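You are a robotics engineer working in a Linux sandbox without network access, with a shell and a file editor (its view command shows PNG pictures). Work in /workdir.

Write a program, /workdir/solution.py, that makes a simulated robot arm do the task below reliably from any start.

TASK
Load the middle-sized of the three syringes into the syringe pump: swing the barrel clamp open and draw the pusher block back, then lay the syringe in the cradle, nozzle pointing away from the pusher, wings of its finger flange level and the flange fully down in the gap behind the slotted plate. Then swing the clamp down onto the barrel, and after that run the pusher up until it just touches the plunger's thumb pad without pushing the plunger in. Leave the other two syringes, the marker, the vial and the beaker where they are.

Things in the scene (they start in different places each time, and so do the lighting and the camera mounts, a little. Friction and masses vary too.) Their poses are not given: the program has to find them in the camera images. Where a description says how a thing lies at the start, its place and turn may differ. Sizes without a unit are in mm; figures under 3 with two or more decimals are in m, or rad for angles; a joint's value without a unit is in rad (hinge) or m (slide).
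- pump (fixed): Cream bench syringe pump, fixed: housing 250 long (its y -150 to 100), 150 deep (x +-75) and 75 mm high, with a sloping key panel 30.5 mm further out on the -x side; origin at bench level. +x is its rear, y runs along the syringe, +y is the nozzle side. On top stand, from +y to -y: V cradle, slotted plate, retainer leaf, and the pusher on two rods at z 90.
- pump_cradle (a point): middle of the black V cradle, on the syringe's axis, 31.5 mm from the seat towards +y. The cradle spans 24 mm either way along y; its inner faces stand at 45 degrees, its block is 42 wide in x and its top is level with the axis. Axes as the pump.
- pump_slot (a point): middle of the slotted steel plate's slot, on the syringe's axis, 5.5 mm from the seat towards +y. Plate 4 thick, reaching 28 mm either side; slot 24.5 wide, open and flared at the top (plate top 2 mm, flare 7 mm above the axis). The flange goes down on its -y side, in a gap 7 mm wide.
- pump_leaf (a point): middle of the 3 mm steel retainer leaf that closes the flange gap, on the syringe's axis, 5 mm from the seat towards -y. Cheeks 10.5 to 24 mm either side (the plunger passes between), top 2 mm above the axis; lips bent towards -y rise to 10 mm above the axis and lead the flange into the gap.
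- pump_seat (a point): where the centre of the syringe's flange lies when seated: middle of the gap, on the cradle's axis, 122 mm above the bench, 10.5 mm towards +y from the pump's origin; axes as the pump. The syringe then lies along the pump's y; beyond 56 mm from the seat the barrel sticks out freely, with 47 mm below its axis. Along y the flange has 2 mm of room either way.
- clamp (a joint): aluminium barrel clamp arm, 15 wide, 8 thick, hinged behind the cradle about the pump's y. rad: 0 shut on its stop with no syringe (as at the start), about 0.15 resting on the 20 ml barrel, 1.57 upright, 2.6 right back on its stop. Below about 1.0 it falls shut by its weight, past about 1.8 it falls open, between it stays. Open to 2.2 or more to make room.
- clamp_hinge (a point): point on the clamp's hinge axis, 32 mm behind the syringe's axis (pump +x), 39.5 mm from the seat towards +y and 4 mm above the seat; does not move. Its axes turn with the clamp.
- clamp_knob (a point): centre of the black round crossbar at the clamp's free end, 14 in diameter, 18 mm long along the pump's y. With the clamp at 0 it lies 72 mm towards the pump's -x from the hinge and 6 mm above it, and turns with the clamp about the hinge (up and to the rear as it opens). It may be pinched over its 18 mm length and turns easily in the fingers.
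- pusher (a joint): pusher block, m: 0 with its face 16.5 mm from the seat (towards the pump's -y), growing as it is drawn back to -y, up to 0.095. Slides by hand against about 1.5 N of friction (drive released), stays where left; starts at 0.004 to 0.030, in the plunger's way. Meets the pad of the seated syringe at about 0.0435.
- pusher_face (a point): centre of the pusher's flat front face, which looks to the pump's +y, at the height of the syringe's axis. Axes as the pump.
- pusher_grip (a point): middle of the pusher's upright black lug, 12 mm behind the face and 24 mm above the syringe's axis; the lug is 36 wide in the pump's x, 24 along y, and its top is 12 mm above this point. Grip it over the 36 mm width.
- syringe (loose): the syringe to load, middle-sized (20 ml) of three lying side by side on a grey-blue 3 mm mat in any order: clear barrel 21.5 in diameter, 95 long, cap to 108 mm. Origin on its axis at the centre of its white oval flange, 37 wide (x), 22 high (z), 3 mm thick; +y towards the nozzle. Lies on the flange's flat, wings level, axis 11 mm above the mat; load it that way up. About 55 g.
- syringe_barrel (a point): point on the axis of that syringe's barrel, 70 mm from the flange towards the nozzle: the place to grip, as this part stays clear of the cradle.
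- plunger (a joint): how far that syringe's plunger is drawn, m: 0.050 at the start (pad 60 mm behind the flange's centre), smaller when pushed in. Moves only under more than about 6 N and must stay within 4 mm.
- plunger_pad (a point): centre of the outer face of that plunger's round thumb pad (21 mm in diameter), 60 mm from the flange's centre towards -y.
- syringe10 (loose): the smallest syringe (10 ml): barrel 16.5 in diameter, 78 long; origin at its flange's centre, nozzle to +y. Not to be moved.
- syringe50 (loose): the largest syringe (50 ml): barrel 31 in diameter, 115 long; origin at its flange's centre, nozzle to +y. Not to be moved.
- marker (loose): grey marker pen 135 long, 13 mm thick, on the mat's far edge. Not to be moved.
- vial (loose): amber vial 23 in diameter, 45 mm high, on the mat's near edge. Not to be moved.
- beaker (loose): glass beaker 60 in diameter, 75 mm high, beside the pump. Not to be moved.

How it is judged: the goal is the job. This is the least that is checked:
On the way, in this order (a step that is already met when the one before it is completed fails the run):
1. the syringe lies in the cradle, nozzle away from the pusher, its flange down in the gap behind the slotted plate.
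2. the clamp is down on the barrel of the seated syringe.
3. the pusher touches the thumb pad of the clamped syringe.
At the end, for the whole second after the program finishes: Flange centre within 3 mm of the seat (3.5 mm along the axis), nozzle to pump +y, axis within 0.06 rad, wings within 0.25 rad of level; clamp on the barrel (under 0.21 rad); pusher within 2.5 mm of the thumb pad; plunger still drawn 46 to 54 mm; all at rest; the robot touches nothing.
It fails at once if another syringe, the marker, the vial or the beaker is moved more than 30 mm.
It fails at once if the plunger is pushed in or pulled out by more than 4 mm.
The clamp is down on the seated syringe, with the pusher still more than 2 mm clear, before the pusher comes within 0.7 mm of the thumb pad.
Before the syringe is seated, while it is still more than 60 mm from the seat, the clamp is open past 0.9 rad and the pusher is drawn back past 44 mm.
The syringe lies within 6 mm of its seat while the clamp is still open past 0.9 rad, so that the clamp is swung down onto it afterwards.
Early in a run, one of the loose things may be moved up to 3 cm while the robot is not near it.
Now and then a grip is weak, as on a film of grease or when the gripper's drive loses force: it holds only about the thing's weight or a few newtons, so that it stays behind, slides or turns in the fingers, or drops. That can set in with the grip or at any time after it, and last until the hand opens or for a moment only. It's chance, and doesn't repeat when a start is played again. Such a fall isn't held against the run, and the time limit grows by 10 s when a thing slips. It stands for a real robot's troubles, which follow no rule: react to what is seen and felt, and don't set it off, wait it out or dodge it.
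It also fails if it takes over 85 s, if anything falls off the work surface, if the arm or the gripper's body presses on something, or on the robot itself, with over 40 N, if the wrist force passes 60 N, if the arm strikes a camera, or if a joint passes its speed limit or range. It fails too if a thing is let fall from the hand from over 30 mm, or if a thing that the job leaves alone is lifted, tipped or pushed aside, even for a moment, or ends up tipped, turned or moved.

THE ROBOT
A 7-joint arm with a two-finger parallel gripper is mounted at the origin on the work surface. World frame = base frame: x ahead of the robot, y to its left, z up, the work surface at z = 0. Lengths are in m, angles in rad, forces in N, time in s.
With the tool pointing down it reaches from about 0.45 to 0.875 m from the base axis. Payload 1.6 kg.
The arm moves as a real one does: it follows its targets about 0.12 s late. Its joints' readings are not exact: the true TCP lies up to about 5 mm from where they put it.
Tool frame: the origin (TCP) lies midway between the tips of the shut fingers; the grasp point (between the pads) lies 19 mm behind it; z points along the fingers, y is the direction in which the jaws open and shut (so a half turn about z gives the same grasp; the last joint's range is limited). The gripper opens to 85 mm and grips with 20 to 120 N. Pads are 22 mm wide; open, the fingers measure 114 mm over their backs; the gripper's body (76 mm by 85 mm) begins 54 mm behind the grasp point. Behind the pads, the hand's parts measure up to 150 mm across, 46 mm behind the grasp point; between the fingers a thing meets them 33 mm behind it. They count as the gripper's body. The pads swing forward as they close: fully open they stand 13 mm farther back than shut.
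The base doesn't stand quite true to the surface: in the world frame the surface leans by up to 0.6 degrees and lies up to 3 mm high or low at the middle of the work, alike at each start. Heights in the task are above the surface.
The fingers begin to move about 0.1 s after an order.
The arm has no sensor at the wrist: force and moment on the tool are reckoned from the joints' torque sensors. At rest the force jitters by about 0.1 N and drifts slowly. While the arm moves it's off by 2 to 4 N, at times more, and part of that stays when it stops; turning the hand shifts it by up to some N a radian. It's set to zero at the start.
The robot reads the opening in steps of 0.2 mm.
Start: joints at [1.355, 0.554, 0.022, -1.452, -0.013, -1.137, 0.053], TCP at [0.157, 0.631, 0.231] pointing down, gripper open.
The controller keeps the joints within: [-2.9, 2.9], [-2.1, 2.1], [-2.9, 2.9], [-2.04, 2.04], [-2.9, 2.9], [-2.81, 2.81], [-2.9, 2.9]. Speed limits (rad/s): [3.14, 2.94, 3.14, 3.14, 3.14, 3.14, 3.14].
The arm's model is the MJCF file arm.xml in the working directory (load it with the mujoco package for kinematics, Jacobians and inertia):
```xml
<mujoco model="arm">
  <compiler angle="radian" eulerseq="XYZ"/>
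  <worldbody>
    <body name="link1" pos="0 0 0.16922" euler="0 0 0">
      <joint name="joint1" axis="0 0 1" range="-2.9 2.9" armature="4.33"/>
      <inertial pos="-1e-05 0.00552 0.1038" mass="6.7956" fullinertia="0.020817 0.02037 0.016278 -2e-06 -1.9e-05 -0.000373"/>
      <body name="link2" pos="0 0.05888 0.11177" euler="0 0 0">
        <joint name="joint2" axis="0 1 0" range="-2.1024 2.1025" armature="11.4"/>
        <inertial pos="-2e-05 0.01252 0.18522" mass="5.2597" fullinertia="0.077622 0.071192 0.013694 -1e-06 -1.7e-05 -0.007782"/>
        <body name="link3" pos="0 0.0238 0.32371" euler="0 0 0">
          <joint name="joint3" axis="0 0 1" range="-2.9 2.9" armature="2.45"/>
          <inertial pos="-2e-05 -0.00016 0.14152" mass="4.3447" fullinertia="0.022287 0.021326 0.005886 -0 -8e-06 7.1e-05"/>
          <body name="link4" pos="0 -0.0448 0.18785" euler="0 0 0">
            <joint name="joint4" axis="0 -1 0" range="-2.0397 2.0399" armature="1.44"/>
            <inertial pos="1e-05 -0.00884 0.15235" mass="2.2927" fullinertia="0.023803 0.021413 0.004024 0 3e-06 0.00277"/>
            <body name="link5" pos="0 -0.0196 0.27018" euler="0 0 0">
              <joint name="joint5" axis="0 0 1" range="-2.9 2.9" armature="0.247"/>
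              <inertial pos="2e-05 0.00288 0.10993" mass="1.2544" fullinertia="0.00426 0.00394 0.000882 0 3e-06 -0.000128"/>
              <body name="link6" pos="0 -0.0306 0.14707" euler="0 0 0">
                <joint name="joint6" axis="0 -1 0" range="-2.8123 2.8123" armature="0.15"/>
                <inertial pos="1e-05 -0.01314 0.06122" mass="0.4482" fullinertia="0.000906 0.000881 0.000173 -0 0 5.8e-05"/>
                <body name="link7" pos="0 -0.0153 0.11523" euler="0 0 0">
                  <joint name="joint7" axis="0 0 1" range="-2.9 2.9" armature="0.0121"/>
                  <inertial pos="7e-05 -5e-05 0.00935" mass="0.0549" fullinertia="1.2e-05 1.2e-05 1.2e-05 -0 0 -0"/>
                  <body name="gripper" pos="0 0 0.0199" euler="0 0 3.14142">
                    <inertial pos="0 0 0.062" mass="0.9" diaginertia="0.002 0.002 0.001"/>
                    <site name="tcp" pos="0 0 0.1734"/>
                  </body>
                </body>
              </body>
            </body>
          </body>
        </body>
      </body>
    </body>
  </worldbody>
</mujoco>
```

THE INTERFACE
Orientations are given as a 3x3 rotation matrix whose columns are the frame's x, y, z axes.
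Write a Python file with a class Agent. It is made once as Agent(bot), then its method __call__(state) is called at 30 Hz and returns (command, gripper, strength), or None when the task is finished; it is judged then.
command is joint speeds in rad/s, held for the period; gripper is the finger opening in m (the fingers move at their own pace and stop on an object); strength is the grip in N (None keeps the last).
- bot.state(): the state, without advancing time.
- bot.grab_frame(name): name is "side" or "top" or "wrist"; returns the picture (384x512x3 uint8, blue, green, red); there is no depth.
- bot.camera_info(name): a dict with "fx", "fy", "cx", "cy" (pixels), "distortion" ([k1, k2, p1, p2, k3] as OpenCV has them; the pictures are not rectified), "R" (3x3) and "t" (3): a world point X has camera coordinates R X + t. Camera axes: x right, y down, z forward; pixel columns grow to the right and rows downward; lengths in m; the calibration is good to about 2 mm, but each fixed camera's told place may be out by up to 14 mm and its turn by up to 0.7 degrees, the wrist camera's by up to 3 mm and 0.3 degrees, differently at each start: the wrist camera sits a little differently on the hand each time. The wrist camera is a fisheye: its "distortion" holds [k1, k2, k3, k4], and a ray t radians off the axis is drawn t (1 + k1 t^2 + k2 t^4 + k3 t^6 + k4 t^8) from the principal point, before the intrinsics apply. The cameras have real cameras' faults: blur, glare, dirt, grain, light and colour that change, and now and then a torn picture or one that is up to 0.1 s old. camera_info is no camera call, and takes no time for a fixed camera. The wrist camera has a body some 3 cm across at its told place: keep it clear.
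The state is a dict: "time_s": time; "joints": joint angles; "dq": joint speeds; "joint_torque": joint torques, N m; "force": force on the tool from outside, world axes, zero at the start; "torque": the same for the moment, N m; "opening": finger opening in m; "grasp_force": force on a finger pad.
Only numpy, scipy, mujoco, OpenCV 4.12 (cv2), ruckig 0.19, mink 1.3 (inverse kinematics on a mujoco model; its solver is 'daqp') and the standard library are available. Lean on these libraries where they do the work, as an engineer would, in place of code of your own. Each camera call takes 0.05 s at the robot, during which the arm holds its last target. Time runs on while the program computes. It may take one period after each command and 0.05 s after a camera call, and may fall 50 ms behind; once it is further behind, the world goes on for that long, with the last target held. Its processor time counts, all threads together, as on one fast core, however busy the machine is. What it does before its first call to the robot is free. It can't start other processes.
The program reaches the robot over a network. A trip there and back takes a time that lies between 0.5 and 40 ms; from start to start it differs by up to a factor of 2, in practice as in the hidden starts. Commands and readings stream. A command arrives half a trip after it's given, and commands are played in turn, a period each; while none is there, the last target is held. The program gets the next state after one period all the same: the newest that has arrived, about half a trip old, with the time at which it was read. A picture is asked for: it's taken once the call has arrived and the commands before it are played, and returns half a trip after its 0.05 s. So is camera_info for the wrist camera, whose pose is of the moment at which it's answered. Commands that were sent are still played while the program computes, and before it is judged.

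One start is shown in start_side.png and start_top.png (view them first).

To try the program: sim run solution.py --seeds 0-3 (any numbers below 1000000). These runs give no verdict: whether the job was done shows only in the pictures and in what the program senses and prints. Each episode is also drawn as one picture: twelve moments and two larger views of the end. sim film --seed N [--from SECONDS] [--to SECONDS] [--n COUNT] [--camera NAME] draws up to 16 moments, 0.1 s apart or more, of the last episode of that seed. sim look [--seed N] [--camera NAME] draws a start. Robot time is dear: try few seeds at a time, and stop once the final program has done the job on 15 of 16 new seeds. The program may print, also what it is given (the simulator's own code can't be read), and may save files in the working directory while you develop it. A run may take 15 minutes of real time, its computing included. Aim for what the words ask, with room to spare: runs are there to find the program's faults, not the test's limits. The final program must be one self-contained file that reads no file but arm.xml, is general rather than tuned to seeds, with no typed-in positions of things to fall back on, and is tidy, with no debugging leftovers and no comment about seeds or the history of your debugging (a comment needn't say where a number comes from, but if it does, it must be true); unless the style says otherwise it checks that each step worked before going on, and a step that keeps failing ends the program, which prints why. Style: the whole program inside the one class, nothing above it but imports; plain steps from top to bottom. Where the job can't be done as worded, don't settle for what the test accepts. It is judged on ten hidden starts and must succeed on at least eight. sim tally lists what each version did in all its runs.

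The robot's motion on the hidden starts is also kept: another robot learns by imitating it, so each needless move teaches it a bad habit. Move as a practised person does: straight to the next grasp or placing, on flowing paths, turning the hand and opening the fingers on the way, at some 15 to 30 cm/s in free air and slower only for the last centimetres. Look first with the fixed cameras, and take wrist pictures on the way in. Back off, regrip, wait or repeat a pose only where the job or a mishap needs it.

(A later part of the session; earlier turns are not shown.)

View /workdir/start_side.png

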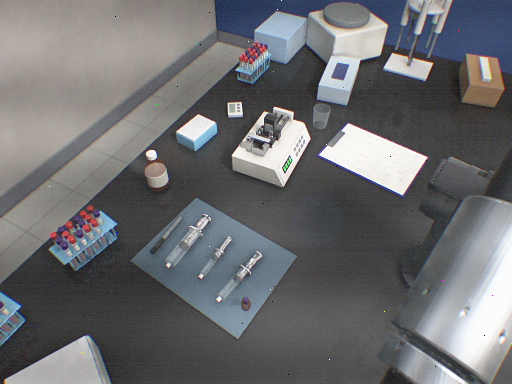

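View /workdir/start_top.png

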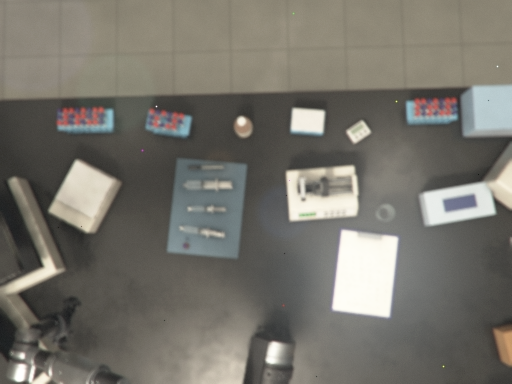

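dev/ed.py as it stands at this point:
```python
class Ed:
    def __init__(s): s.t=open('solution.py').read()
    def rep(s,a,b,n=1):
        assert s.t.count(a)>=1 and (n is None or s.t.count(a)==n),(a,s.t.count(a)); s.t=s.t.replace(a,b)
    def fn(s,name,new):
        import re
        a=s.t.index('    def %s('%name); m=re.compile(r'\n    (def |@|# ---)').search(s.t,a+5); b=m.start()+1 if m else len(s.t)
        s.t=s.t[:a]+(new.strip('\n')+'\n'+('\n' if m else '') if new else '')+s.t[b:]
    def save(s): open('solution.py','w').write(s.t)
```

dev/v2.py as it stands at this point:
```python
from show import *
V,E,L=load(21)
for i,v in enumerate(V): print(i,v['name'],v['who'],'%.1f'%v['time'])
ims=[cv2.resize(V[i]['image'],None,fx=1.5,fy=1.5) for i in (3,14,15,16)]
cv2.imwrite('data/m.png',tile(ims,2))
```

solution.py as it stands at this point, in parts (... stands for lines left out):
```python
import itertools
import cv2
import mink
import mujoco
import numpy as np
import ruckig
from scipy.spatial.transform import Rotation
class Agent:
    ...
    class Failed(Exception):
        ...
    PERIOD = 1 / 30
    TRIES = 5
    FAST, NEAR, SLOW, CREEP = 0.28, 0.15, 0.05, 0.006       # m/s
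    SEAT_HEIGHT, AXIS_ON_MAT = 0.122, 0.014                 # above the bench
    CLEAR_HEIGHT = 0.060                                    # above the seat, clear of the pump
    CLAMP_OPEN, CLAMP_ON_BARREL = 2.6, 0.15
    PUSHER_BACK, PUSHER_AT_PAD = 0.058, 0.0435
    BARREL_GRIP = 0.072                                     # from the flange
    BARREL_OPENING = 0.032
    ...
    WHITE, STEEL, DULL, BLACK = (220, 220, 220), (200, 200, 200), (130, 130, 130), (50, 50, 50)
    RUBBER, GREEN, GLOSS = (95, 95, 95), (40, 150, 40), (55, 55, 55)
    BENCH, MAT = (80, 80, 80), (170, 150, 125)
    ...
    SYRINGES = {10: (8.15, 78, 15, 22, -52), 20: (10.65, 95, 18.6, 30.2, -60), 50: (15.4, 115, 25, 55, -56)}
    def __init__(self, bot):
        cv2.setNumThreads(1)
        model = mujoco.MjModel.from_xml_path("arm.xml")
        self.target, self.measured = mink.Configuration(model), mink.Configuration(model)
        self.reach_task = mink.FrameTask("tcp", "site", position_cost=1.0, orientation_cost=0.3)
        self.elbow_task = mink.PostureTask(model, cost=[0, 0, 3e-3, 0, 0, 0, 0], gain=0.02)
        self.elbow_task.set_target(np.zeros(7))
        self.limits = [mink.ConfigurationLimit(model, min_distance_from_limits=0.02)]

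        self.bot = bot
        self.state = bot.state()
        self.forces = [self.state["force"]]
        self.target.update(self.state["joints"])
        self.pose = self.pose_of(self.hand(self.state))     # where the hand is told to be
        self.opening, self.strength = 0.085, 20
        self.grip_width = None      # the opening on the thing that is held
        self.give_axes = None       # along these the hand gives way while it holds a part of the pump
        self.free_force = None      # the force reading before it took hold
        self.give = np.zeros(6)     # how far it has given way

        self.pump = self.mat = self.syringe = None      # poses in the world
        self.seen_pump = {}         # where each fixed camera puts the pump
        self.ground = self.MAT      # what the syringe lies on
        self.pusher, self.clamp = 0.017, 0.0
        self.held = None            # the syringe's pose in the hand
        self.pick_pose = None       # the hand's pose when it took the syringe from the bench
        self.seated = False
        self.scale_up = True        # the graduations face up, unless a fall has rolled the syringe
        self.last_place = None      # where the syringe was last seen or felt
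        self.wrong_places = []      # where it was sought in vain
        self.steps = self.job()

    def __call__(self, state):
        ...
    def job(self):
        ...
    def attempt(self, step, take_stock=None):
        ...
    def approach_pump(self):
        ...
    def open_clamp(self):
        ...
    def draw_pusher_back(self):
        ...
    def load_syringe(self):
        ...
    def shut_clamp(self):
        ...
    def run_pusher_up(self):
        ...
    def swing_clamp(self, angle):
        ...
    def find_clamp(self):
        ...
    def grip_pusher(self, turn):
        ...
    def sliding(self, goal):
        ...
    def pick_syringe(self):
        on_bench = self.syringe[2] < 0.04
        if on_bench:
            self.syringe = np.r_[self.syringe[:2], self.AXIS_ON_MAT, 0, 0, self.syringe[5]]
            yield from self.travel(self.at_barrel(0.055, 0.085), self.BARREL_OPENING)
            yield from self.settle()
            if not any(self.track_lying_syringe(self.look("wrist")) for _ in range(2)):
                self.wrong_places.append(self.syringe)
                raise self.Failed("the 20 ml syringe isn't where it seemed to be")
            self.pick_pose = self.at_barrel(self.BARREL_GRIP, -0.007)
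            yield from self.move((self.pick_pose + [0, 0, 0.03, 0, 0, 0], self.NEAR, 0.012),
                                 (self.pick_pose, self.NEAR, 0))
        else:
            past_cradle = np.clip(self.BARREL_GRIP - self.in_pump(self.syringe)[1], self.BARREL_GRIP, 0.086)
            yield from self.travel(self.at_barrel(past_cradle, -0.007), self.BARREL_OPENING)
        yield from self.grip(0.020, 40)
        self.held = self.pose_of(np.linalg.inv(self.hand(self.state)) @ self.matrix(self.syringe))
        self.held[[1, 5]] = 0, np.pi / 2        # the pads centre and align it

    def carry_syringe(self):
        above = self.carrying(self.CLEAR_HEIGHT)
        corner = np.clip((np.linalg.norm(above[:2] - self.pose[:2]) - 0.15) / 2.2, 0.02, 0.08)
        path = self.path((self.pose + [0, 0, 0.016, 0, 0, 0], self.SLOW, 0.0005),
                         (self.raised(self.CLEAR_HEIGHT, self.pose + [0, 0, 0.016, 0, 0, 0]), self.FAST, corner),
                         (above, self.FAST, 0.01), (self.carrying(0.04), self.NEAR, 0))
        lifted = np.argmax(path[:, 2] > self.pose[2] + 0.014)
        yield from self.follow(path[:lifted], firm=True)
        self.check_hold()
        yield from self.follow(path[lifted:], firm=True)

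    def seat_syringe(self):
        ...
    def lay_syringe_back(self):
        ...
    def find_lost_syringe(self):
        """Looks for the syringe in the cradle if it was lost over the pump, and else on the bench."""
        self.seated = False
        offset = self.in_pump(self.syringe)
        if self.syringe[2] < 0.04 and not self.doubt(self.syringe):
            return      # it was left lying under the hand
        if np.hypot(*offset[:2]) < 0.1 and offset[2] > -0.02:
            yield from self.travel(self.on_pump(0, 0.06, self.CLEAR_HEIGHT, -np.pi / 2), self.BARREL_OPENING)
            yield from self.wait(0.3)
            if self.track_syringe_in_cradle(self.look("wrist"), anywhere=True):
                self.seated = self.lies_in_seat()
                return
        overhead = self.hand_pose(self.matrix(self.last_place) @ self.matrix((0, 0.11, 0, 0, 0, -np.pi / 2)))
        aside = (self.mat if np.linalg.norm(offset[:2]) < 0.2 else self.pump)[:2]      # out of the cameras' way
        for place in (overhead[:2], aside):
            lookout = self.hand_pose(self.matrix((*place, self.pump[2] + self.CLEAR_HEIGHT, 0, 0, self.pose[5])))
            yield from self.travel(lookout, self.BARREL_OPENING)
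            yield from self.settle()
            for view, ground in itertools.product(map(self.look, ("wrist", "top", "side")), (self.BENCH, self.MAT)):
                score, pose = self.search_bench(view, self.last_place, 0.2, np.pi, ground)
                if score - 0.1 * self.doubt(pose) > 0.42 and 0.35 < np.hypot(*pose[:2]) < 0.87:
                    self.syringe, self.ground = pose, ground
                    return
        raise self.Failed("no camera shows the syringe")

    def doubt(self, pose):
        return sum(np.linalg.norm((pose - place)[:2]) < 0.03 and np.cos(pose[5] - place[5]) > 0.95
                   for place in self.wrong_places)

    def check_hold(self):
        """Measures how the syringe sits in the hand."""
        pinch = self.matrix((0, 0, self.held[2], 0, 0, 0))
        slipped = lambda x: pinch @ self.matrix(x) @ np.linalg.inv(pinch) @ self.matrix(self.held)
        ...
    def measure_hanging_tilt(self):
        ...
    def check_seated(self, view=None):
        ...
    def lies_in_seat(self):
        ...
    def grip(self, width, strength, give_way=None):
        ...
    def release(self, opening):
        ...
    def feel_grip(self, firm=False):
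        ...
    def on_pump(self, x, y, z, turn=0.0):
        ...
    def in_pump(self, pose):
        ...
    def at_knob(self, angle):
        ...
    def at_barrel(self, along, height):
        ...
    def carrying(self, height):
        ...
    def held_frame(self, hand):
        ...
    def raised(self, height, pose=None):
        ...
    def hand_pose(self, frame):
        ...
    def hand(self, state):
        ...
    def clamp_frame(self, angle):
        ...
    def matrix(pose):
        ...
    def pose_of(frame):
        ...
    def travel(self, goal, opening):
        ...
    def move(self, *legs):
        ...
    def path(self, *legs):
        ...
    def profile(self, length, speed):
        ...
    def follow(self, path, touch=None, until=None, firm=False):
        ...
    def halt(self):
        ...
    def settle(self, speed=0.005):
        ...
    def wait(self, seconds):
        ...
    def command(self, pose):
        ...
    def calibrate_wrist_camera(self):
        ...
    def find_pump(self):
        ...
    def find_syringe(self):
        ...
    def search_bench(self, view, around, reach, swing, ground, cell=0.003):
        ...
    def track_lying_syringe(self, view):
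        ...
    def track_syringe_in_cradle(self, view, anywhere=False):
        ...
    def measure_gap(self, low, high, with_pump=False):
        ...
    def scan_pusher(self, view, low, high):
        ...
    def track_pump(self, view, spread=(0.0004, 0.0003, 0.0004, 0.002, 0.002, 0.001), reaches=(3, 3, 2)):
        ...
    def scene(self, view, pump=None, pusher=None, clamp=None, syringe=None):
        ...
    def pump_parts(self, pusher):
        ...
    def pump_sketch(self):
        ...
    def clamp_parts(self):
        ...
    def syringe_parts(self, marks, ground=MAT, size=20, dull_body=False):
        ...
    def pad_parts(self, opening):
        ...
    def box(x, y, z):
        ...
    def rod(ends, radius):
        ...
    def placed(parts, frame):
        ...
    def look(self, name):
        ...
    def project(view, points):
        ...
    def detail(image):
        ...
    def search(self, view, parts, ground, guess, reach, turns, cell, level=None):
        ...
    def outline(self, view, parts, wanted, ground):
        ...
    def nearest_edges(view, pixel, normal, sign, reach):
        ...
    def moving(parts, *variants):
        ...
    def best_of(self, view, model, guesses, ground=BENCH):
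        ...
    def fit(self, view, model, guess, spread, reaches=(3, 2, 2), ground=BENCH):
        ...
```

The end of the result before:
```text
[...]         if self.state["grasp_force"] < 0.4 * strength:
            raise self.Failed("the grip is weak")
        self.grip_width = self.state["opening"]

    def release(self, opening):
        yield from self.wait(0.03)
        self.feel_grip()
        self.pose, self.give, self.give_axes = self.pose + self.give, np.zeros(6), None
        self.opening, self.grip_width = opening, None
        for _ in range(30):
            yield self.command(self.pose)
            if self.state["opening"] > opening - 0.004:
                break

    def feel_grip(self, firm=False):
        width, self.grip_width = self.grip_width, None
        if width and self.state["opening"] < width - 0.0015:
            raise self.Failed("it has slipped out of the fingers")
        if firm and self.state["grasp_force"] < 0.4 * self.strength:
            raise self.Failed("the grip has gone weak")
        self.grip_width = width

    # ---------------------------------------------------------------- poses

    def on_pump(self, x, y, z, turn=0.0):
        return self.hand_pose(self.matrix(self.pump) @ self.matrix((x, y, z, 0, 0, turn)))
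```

```bash
cd /workdir && python - <<'E'
import sys; sys.path.insert(0,'dev')
from ed import Ed
e=Ed()
e.rep('''        self.pusher, self.clamp = 0.017, 0.0
''','''        self.pusher = 0.017         # the middle of its range of starts, until it is measured
        self.clamp = 0.0
''')
e.rep('''        on_bench = self.syringe[2] < 0.04
        if on_bench:
''','''        if self.syringe[2] < 0.04:      # on the mat or the bench
''')
e.rep('''        else:
            past_cradle''','''        else:                           # badly placed in the cradle
            past_cradle''')
e.rep('''        overhead = self.hand_pose(self.matrix(self.last_place) @ self.matrix((0, 0.11, 0, 0, 0, -np.pi / 2)))
''','''        overhead = (self.matrix(self.last_place) @ (0, 0.11, 0, 1))[:2]
''')
e.rep("for place in (overhead[:2], aside):","for place in (overhead, aside):")
e.rep('''    def doubt(self, pose):
''','''    def doubt(self, pose):
        """How often the syringe was sought in vain in about this pose."""
''')
e.rep('''    def carry_syringe(self):
''','''    def carry_syringe(self):
        """Lifts it a little, checks the hold, and swings it over to 40 mm above its seat."""
''')
e.save()
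E
sed -n '400,690p' solution.py
```

```bash
cd /workdir && cat > dev/ends.py <<'E'
import sys,glob,cv2,numpy as np,os
ims=[]
for s in sys.argv[1:]:
    f=max(glob.glob(f'pics/film_*_{s}.png'),key=os.path.getmtime); im=cv2.imread(f); w=im[675:,:600]; t=im[675:,600:]
    a=cv2.resize(w[20:290,245:405],None,fx=3,fy=3,interpolation=cv2.INTER_CUBIC); b=cv2.resize(t[110:360,90:490],(480,300),interpolation=cv2.INTER_CUBIC)
    a=np.vstack([a,b]); cv2.putText(a,s,(5,30),0,1,(0,0,255),2); ims.append(a)
cv2.imwrite('data/m.png',np.hstack(ims))
E
sim run solution.py --seeds 100-103 | grep -v drawn; python dev/ends.py 100 101 102 103
```

View /workdir/data/m.png

```text
    def on_pump(self, x, y, z, turn=0.0):
        return self.hand_pose(self.matrix(self.pump) @ self.matrix((x, y, z, 0, 0, turn)))

    def in_pump(self, pose):
        return self.pose_of(np.linalg.inv(self.matrix(self.pump)) @ self.matrix(pose))

    def at_knob(self, angle):
        x, y, z, _ = self.clamp_frame(angle) @ (-0.072, 0, 0.006, 1)
        return self.on_pump(x, y, z - 0.010)

    def at_barrel(self, along, height):
        """Over the barrel, the camera above the flange; near the base the hand leans to reach it."""
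        frame = self.matrix(self.syringe) @ self.matrix((0, along, height, 0, 0, -np.pi / 2))
        x, y = frame[:2, 3]
        radius = np.hypot(x, y)
        lean = np.clip((0.505 - radius) / 0.3, 0, 0.18) * np.array([-y, x, 0]) / radius
        frame[:3, :3] = Rotation.from_rotvec(lean).as_matrix() @ frame[:3, :3]
        return self.hand_pose(frame)

    def carrying(self, height):
        """Holds the syringe this high above its seat, a little towards the leaf's guiding lips."""
        syringe = self.matrix(self.pump) @ self.matrix((0, -0.0004, height, 0, 0, 0))
        return self.hand_pose(syringe @ np.linalg.inv(self.matrix(self.held)))

    def held_frame(self, hand):
        return hand @ self.matrix(self.held)

    def raised(self, height, pose=None):
        pose = np.array(self.pose if pose is None else pose)
        pose[2] = max(pose[2], self.pump[2] + height)
        return pose

    def hand_pose(self, frame):
        """A frame as a pose, with the yaw unwrapped into the range of the last joint."""
        pose = self.pose_of(frame)
        bearing = np.arctan2(pose[1], pose[0])
        pose[5] = bearing + (pose[5] - bearing + np.pi) % (2 * np.pi) - np.pi
        return pose

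    def hand(self, state):
        self.measured.update(state["joints"])
        tcp = self.measured.get_transform_frame_to_world("tcp", "site").as_matrix()
        return tcp @ np.diag([1.0, -1, -1, 1])

    def clamp_frame(self, angle):
        return self.matrix((0.032, 0.0395, 0.004, 0, angle, 0))

    @staticmethod
    def matrix(pose):
        frame = np.eye(4)
        frame[:3, :3], frame[:3, 3] = Rotation.from_euler("XYZ", pose[3:6]).as_matrix(), pose[:3]
        return frame

    @staticmethod
    def pose_of(frame):
        return np.r_[frame[:3, 3], Rotation.from_matrix(frame[:3, :3]).as_euler("XYZ")]

    # ---------------------------------------------------------------- motion

    def travel(self, goal, opening):
        """Up, over and down in one flowing path, setting the fingers once they are clear."""
        close_by = np.linalg.norm((goal - self.pose)[:2]) < 0.06 and abs(goal[5] - self.pose[5]) < 0.5
        height = max(self.pose[2], goal[2]) - self.pump[2] if close_by else self.CLEAR_HEIGHT
        top = self.pump[2] + height
        path = self.path((self.raised(height), self.FAST, 0.010),
                         (self.raised(height, goal), self.FAST, max(0.010, 0.8 * (top - goal[2] - 0.035))),
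                         (goal, self.NEAR, 0))
        clear = np.argmax(path[:, 2] > top - 0.012)
        yield from self.follow(path[:clear])
        self.opening = opening
        yield from self.follow(path[clear:])

    def move(self, *legs):
        yield from self.follow(self.path(*legs))

    def path(self, *legs):
        """Legs are (goal, speed, corner): when 'corner' of one is left, as much of the next is done."""
        path, start = np.tile(self.pose, (900, 1)), self.pose
        begin = end = handover = corner = 0
        for goal, speed, next_corner in legs:
            change = goal - start
            length = max(np.linalg.norm(change[:3]), 0.14 * np.linalg.norm(change[3:]))
            shares = self.profile(length, speed)
            begin = max(begin, handover - np.sum(shares * length < corner))
            path[begin:] += np.outer(np.pad(shares, (0, len(path) - begin - len(shares)), "edge"), change)
            start, corner, end = goal, next_corner, max(end, begin + len(shares))
            handover = begin + np.sum((1 - shares) * length > corner)
        return path[:end]

    def profile(self, length, speed):
        """The share of a way that is covered after each period."""
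        length = max(length, 1e-6)
        request, trajectory = ruckig.InputParameter(1), ruckig.Trajectory(1)
        request.current_position, request.target_position = [0.0], [length]
        request.max_velocity, request.max_acceleration, request.max_jerk = [speed], [0.7], [4.0]
        ruckig.Ruckig(1).calculate(request, trajectory)
        times = np.arange(self.PERIOD, trajectory.duration, self.PERIOD)
        return np.array([trajectory.at_time(t)[0][0] / length for t in times] + [1.0])

    def follow(self, path, touch=None, until=None, firm=False):
        """Follows a path while feeling for knocks and slips.

        It ends early once the hand exerts the force 'touch', or once until() is true.
        """
        unloaded = np.mean(self.forces[-5:], axis=0)
        for pose in path:
            step = pose - self.pose
            yield self.command(pose)
            force, lately = self.state["force"], np.median(self.forces[-15:], axis=0)
            if np.linalg.norm(force - lately) > 25 and force @ force > lately @ lately:
                self.halt()
                raise self.Failed("the hand has run into something")
            if touch is not None and (unloaded - force) @ touch > touch @ touch:
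                return self.halt()
            if until and until():
                return
            try:
                self.feel_grip(firm)
            except self.Failed:
                if touch is None:       # there is room to brake
                    for share in (0.8, 0.6, 0.4, 0.2):
                        yield self.command(self.pose + share * step)
                else:
                    self.halt()
                raise

    def halt(self):
        """Takes the target back to where the hand is."""
        self.pose = np.r_[self.hand(self.state)[:3, 3] - self.give[:3], self.pose[3:]]

    def settle(self, speed=0.005):
        """Lets the arm, which follows late, come to rest."""
        yield from self.wait(0.07)
        for _ in range(10):
            before = self.hand(self.state)
            yield from self.wait(0.07)
            if np.linalg.norm((self.hand(self.state) - before)[:3, 3]) < 0.07 * speed:
                break

    def wait(self, seconds):
        for _ in range(round(seconds / self.PERIOD)):
            yield self.command(self.pose)

    def command(self, pose):
        if self.give_axes is not None:
            load = self.give_axes @ self.give_axes.T @ (self.state["force"] - self.free_force)
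            excess = load * (1 - 3 / max(np.linalg.norm(load), 3))      # the reading is good to about 3 N
            self.give[:3] = np.clip(self.give[:3] + excess * self.PERIOD / 7000, -0.004, 0.004)
        self.pose, before = np.array(pose), self.target.q
        tcp = self.matrix(self.pose + self.give) @ np.diag([1.0, -1, -1, 1])
        self.reach_task.set_target(mink.SE3.from_matrix(tcp))
        for _ in range(2):
            step = mink.solve_ik(self.target, [self.reach_task, self.elbow_task], 1.0, "daqp",
                                 damping=1e-9, limits=self.limits)
            self.target.integrate_inplace(step, 1.0)
        speeds = (self.target.q - before) / self.PERIOD
        speeds /= max(1.0, np.abs(speeds).max() / 2.6)
        self.target.update(before + speeds * self.PERIOD)
        return speeds, self.opening, self.strength

    # ---------------------------------------------------------------- finding things

    def calibrate_wrist_camera(self):
        """Finds how the camera sits on the hand from where it sees the finger pads."""
        self.lens = self.bot.camera_info("wrist")
        told = np.eye(4)
        told[:3, :3], told[:3, 3] = self.lens["R"], self.lens["t"]
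        self.hand_to_camera = told @ self.hand(self.state)
        eye = self.matrix((*np.linalg.inv(self.hand_to_camera)[:3, 3], 0, 0, 0))
        error = lambda x: eye @ self.matrix(x) @ np.linalg.inv(eye)
        pads = self.pad_parts(self.state["opening"])
        for _ in range(self.TRIES):
            view = self.look("wrist")
            x, match = self.fit(view, lambda x: self.placed(pads, view["hand"] @ error(x)), np.zeros(6),
                                [0.0015] * 3 + [0.0025] * 3, (9, 8, 6, 4, 3, 2, 2))
            if match > 0.55:
                self.hand_to_camera = self.hand_to_camera @ error(x)
                return
        raise self.Failed("the wrist camera can't make out the finger pads")

    def find_pump(self):
        """Finds the pump and the mat anywhere within the arm's reach, to a centimetre or two."""
        top, side = self.look("top"), self.look("side")
        sketch, ahead = self.pump_sketch(), (0.55, 0)
        score, pose = self.search(top, sketch, self.BENCH, (*ahead, self.SEAT_HEIGHT), 0.42,
                                  np.arange(-np.pi, np.pi, 0.1), 0.007, level=0.075)[0]
        if score < 0.3:
            raise self.Failed("the top camera shows no pump")
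        turns = pose[5] + np.linspace(-0.1, 0.1, 7)
        for view in (top, side):
            self.seen_pump[view["name"]] = self.search(view, sketch, self.BENCH, pose, 0.06, turns, 0.004, 0.075)[0][1]
        self.pump = np.mean(list(self.seen_pump.values()), axis=0)
        mat = [(self.box((-172, 172), (-132, 132), (0,)), self.MAT)]
        self.mat = self.search(top, mat, self.BENCH, (*ahead, 0.003), 0.45, np.arange(0, np.pi, 0.1), 0.008)[0][1]

    def find_syringe(self):
        """Finds the syringe on the mat, or again near where it was, as it may have been nudged."""
        area = (self.mat, 0.18, np.pi) if self.syringe is None else (self.syringe, 0.06, 0.35)
        found = [self.search_bench(self.look("top"), *area, self.MAT)]
        if found[0][0] < 0.45:      # glare may hide it from one camera
            found.append(self.search_bench(self.look("side"), *area, self.MAT))
        self.syringe = self.last_place = max(found, key=lambda item: item[0])[1]

    def search_bench(self, view, around, reach, swing, ground, cell=0.003):
        """Score and pose of the best match for the 20 ml syringe that no other size matches better."""
        error = (self.pump - self.seen_pump.get(view["name"], self.pump)) * [1, 1, 0, 0, 0, 0]
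        search = lambda size, *area: self.search(view, self.syringe_parts(False, ground, size), ground, *area, cell)
        centre = (*(around - error)[:2], self.AXIS_ON_MAT - 0.003 * (ground == self.BENCH))
        found = search(20, centre, reach, around[5] + np.linspace(-swing, swing, 1 + int(swing / cell / 11)))
        for score, pose in sorted(found, key=lambda item: 0.1 * self.doubt(item[1] + error) - item[0])[:8]:
            rivals = [search(size, pose, 0.05, pose[5] + [0, np.pi])[0] for size in (10, 50)]
            aside = lambda other: abs((other - pose)[:2] @ self.matrix(pose)[:2, 0])
            if all(other_score < score or aside(other) > 0.012 for other_score, other in rivals):
                return score, pose + error
        return 0.0, found[0][1] + error

    def track_lying_syringe(self, view):
        score, guess = self.search_bench(view, self.syringe, 0.04, 0.15, self.ground, cell=0.0015)
        (marked, marked_match), (plain, plain_match) = [
            self.fit(view, lambda x: self.placed(self.syringe_parts(marks, self.ground), self.matrix(x)), guess,
                     (0.003, 0.003, 0.003, 0.004, 0.004, 0.03), (4, 3, 2, 2), self.ground) for marks in (True, False)]
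        if score < 0.3 or max(marked_match, plain_match) < 0.4:
            return False
        self.scale_up = marked_match > plain_match - 0.12
        self.syringe = marked if self.scale_up else plain
        return True

    def track_syringe_in_cradle(self, view, anywhere=False):
        """Looks for it about the seat or, 'anywhere', also further off and with its flange up."""
        model = lambda x: self.scene(view, syringe=self.matrix(self.pump) @ self.matrix(x))
        shifts = np.linspace(-0.03, 0.03, 31) if anywhere else np.linspace(-0.003, 0.003, 7)
        lifts = np.linspace(0, 0.024, 5) if anywhere else [0]
        guesses = np.array([(0, y, z, -z / 0.055, 0, 0) for y in shifts for z in lifts])
        spread = np.array([0.0005, 0.002, 0.0015, 0.015, 0.05, 0.01]) * (1 + anywhere)
        x, match = self.fit(view, model, self.best_of(view, model, guesses), spread)
        if match > 0.45:
            self.syringe = self.pose_of(self.matrix(self.pump) @ self.matrix(x))
        return match > 0.45

    def measure_gap(self, low, high, with_pump=False):
        """The gap between pusher and thumb pad, and the syringe's shift from the seat towards the nozzle."""
        frame = lambda x: self.matrix(self.pump) @ self.matrix((x[0], x[1], 0, 0, 0, 0))
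        shifts = np.c_[np.zeros(7), np.linspace(-0.003, 0.003, 7)]
        for _ in range(self.TRIES):
            view = self.look("wrist")
            self.scan_pusher(view, low, high)
            if with_pump:
                self.track_pump(view)
            model = lambda x: self.scene(view, pusher=x[0])
            (self.pusher,), pusher_match = self.fit(view, model, [self.pusher], [0.002])
            model = lambda x: self.scene(view, syringe=frame(x))
            x, syringe_match = self.fit(view, model, self.best_of(view, model, shifts), (0.0005, 0.002))
            if min(pusher_match, syringe_match) > 0.45:
                self.syringe = self.pose_of(frame(x))
                return self.pusher - self.PUSHER_AT_PAD + x[1], x[1]
        raise self.Failed("the wrist camera can't make out pusher and syringe")

    def scan_pusher(self, view, low, high):
        positions = np.arange(low, high + 0.001, 0.0015)[:, None]
        self.pusher, = self.best_of(view, lambda x: self.scene(view, pusher=x[0]), positions)

    def track_pump(self, view, spread=(0.0004, 0.0003, 0.0004, 0.002, 0.002, 0.001), reaches=(3, 3, 2)):
        x, match = self.fit(view, lambda x: self.scene(view, pump=x[:6], pusher=x[6]),
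                            np.r_[self.pump, self.pusher], (*spread, 0.002), reaches)
        if match > 0.5:
            self.pump, self.pusher = x[:6], x[6]
        return match > 0.5

    # ---------------------------------------------------------------- shapes

    def scene(self, view, pump=None, pusher=None, clamp=None, syringe=None):
        """What the wrist camera should see at the pump, each part covering those before it."""
        pump = self.matrix(self.pump if pump is None else pump)
        pusher = self.pusher if pusher is None else pusher
        clamp = self.clamp if clamp is None else clamp
        if syringe is None and self.held is not None:
            syringe = self.held_frame(view["hand"])
        elif syringe is None and self.seated:
            syringe = self.matrix(self.syringe)
        parts = self.placed(self.pump_parts(pusher), pump)
        if self.in_pump((*view["eye"], 0, 0, 0))[1] < -self.pusher:
            parts.pop()     # the pusher's face is turned away
        if syringe is not None:
            over_pump = np.linalg.norm(syringe[:2, 3] - pump[:2, 3]) < 0.1 and syringe[2, 3] > 0.05
            parts += self.placed(self.syringe_parts(self.scale_up, dull_body=over_pump), syringe)
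        parts += self.placed(self.clamp_parts(), pump @ self.clamp_frame(clamp))
        half = 500 * view["opening"]
        fingers = [(self.box((-13, 13), (half - 1, half + 22), (0, 60)) * (1, side, 1), self.DULL) for side in (-1, 1)]
        return parts + self.placed(fingers, view["hand"])

    def pump_parts(self, pusher):
```

```text
seed 100: ran (29.91 s, 1.45 s of it while the program computed)
  peaks (forces smoothed over 0.04 s; joint_speed as a share of its limit): {'wrist_N': 13.34, 'joint_speed': 0.69}
  printed:
    Done: the syringe is seated and clamped, and the pusher touches its thumb pad.
seed 101: ran (30.37 s, 1.55 s of it while the program computed)
  peaks (forces smoothed over 0.04 s; joint_speed as a share of its limit): {'wrist_N': 11.76, 'joint_speed': 0.68}
  printed:
    Done: the syringe is seated and clamped, and the pusher touches its thumb pad.
seed 102: ran (30.01 s, 1.45 s of it while the program computed)
  peaks (forces smoothed over 0.04 s; joint_speed as a share of its limit): {'wrist_N': 13.68, 'joint_speed': 0.69}
  printed:
    Done: the syringe is seated and clamped, and the pusher touches its thumb pad.
seed 103: ran (30.22 s, 1.52 s of it while the program computed)
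  peaks (forces smoothed over 0.04 s; joint_speed as a share of its limit): {'wrist_N': 11.42, 'joint_speed': 0.68}
  printed:
    Done: the syringe is seated and clamped, and the pusher touches its thumb pad.
4 run
```

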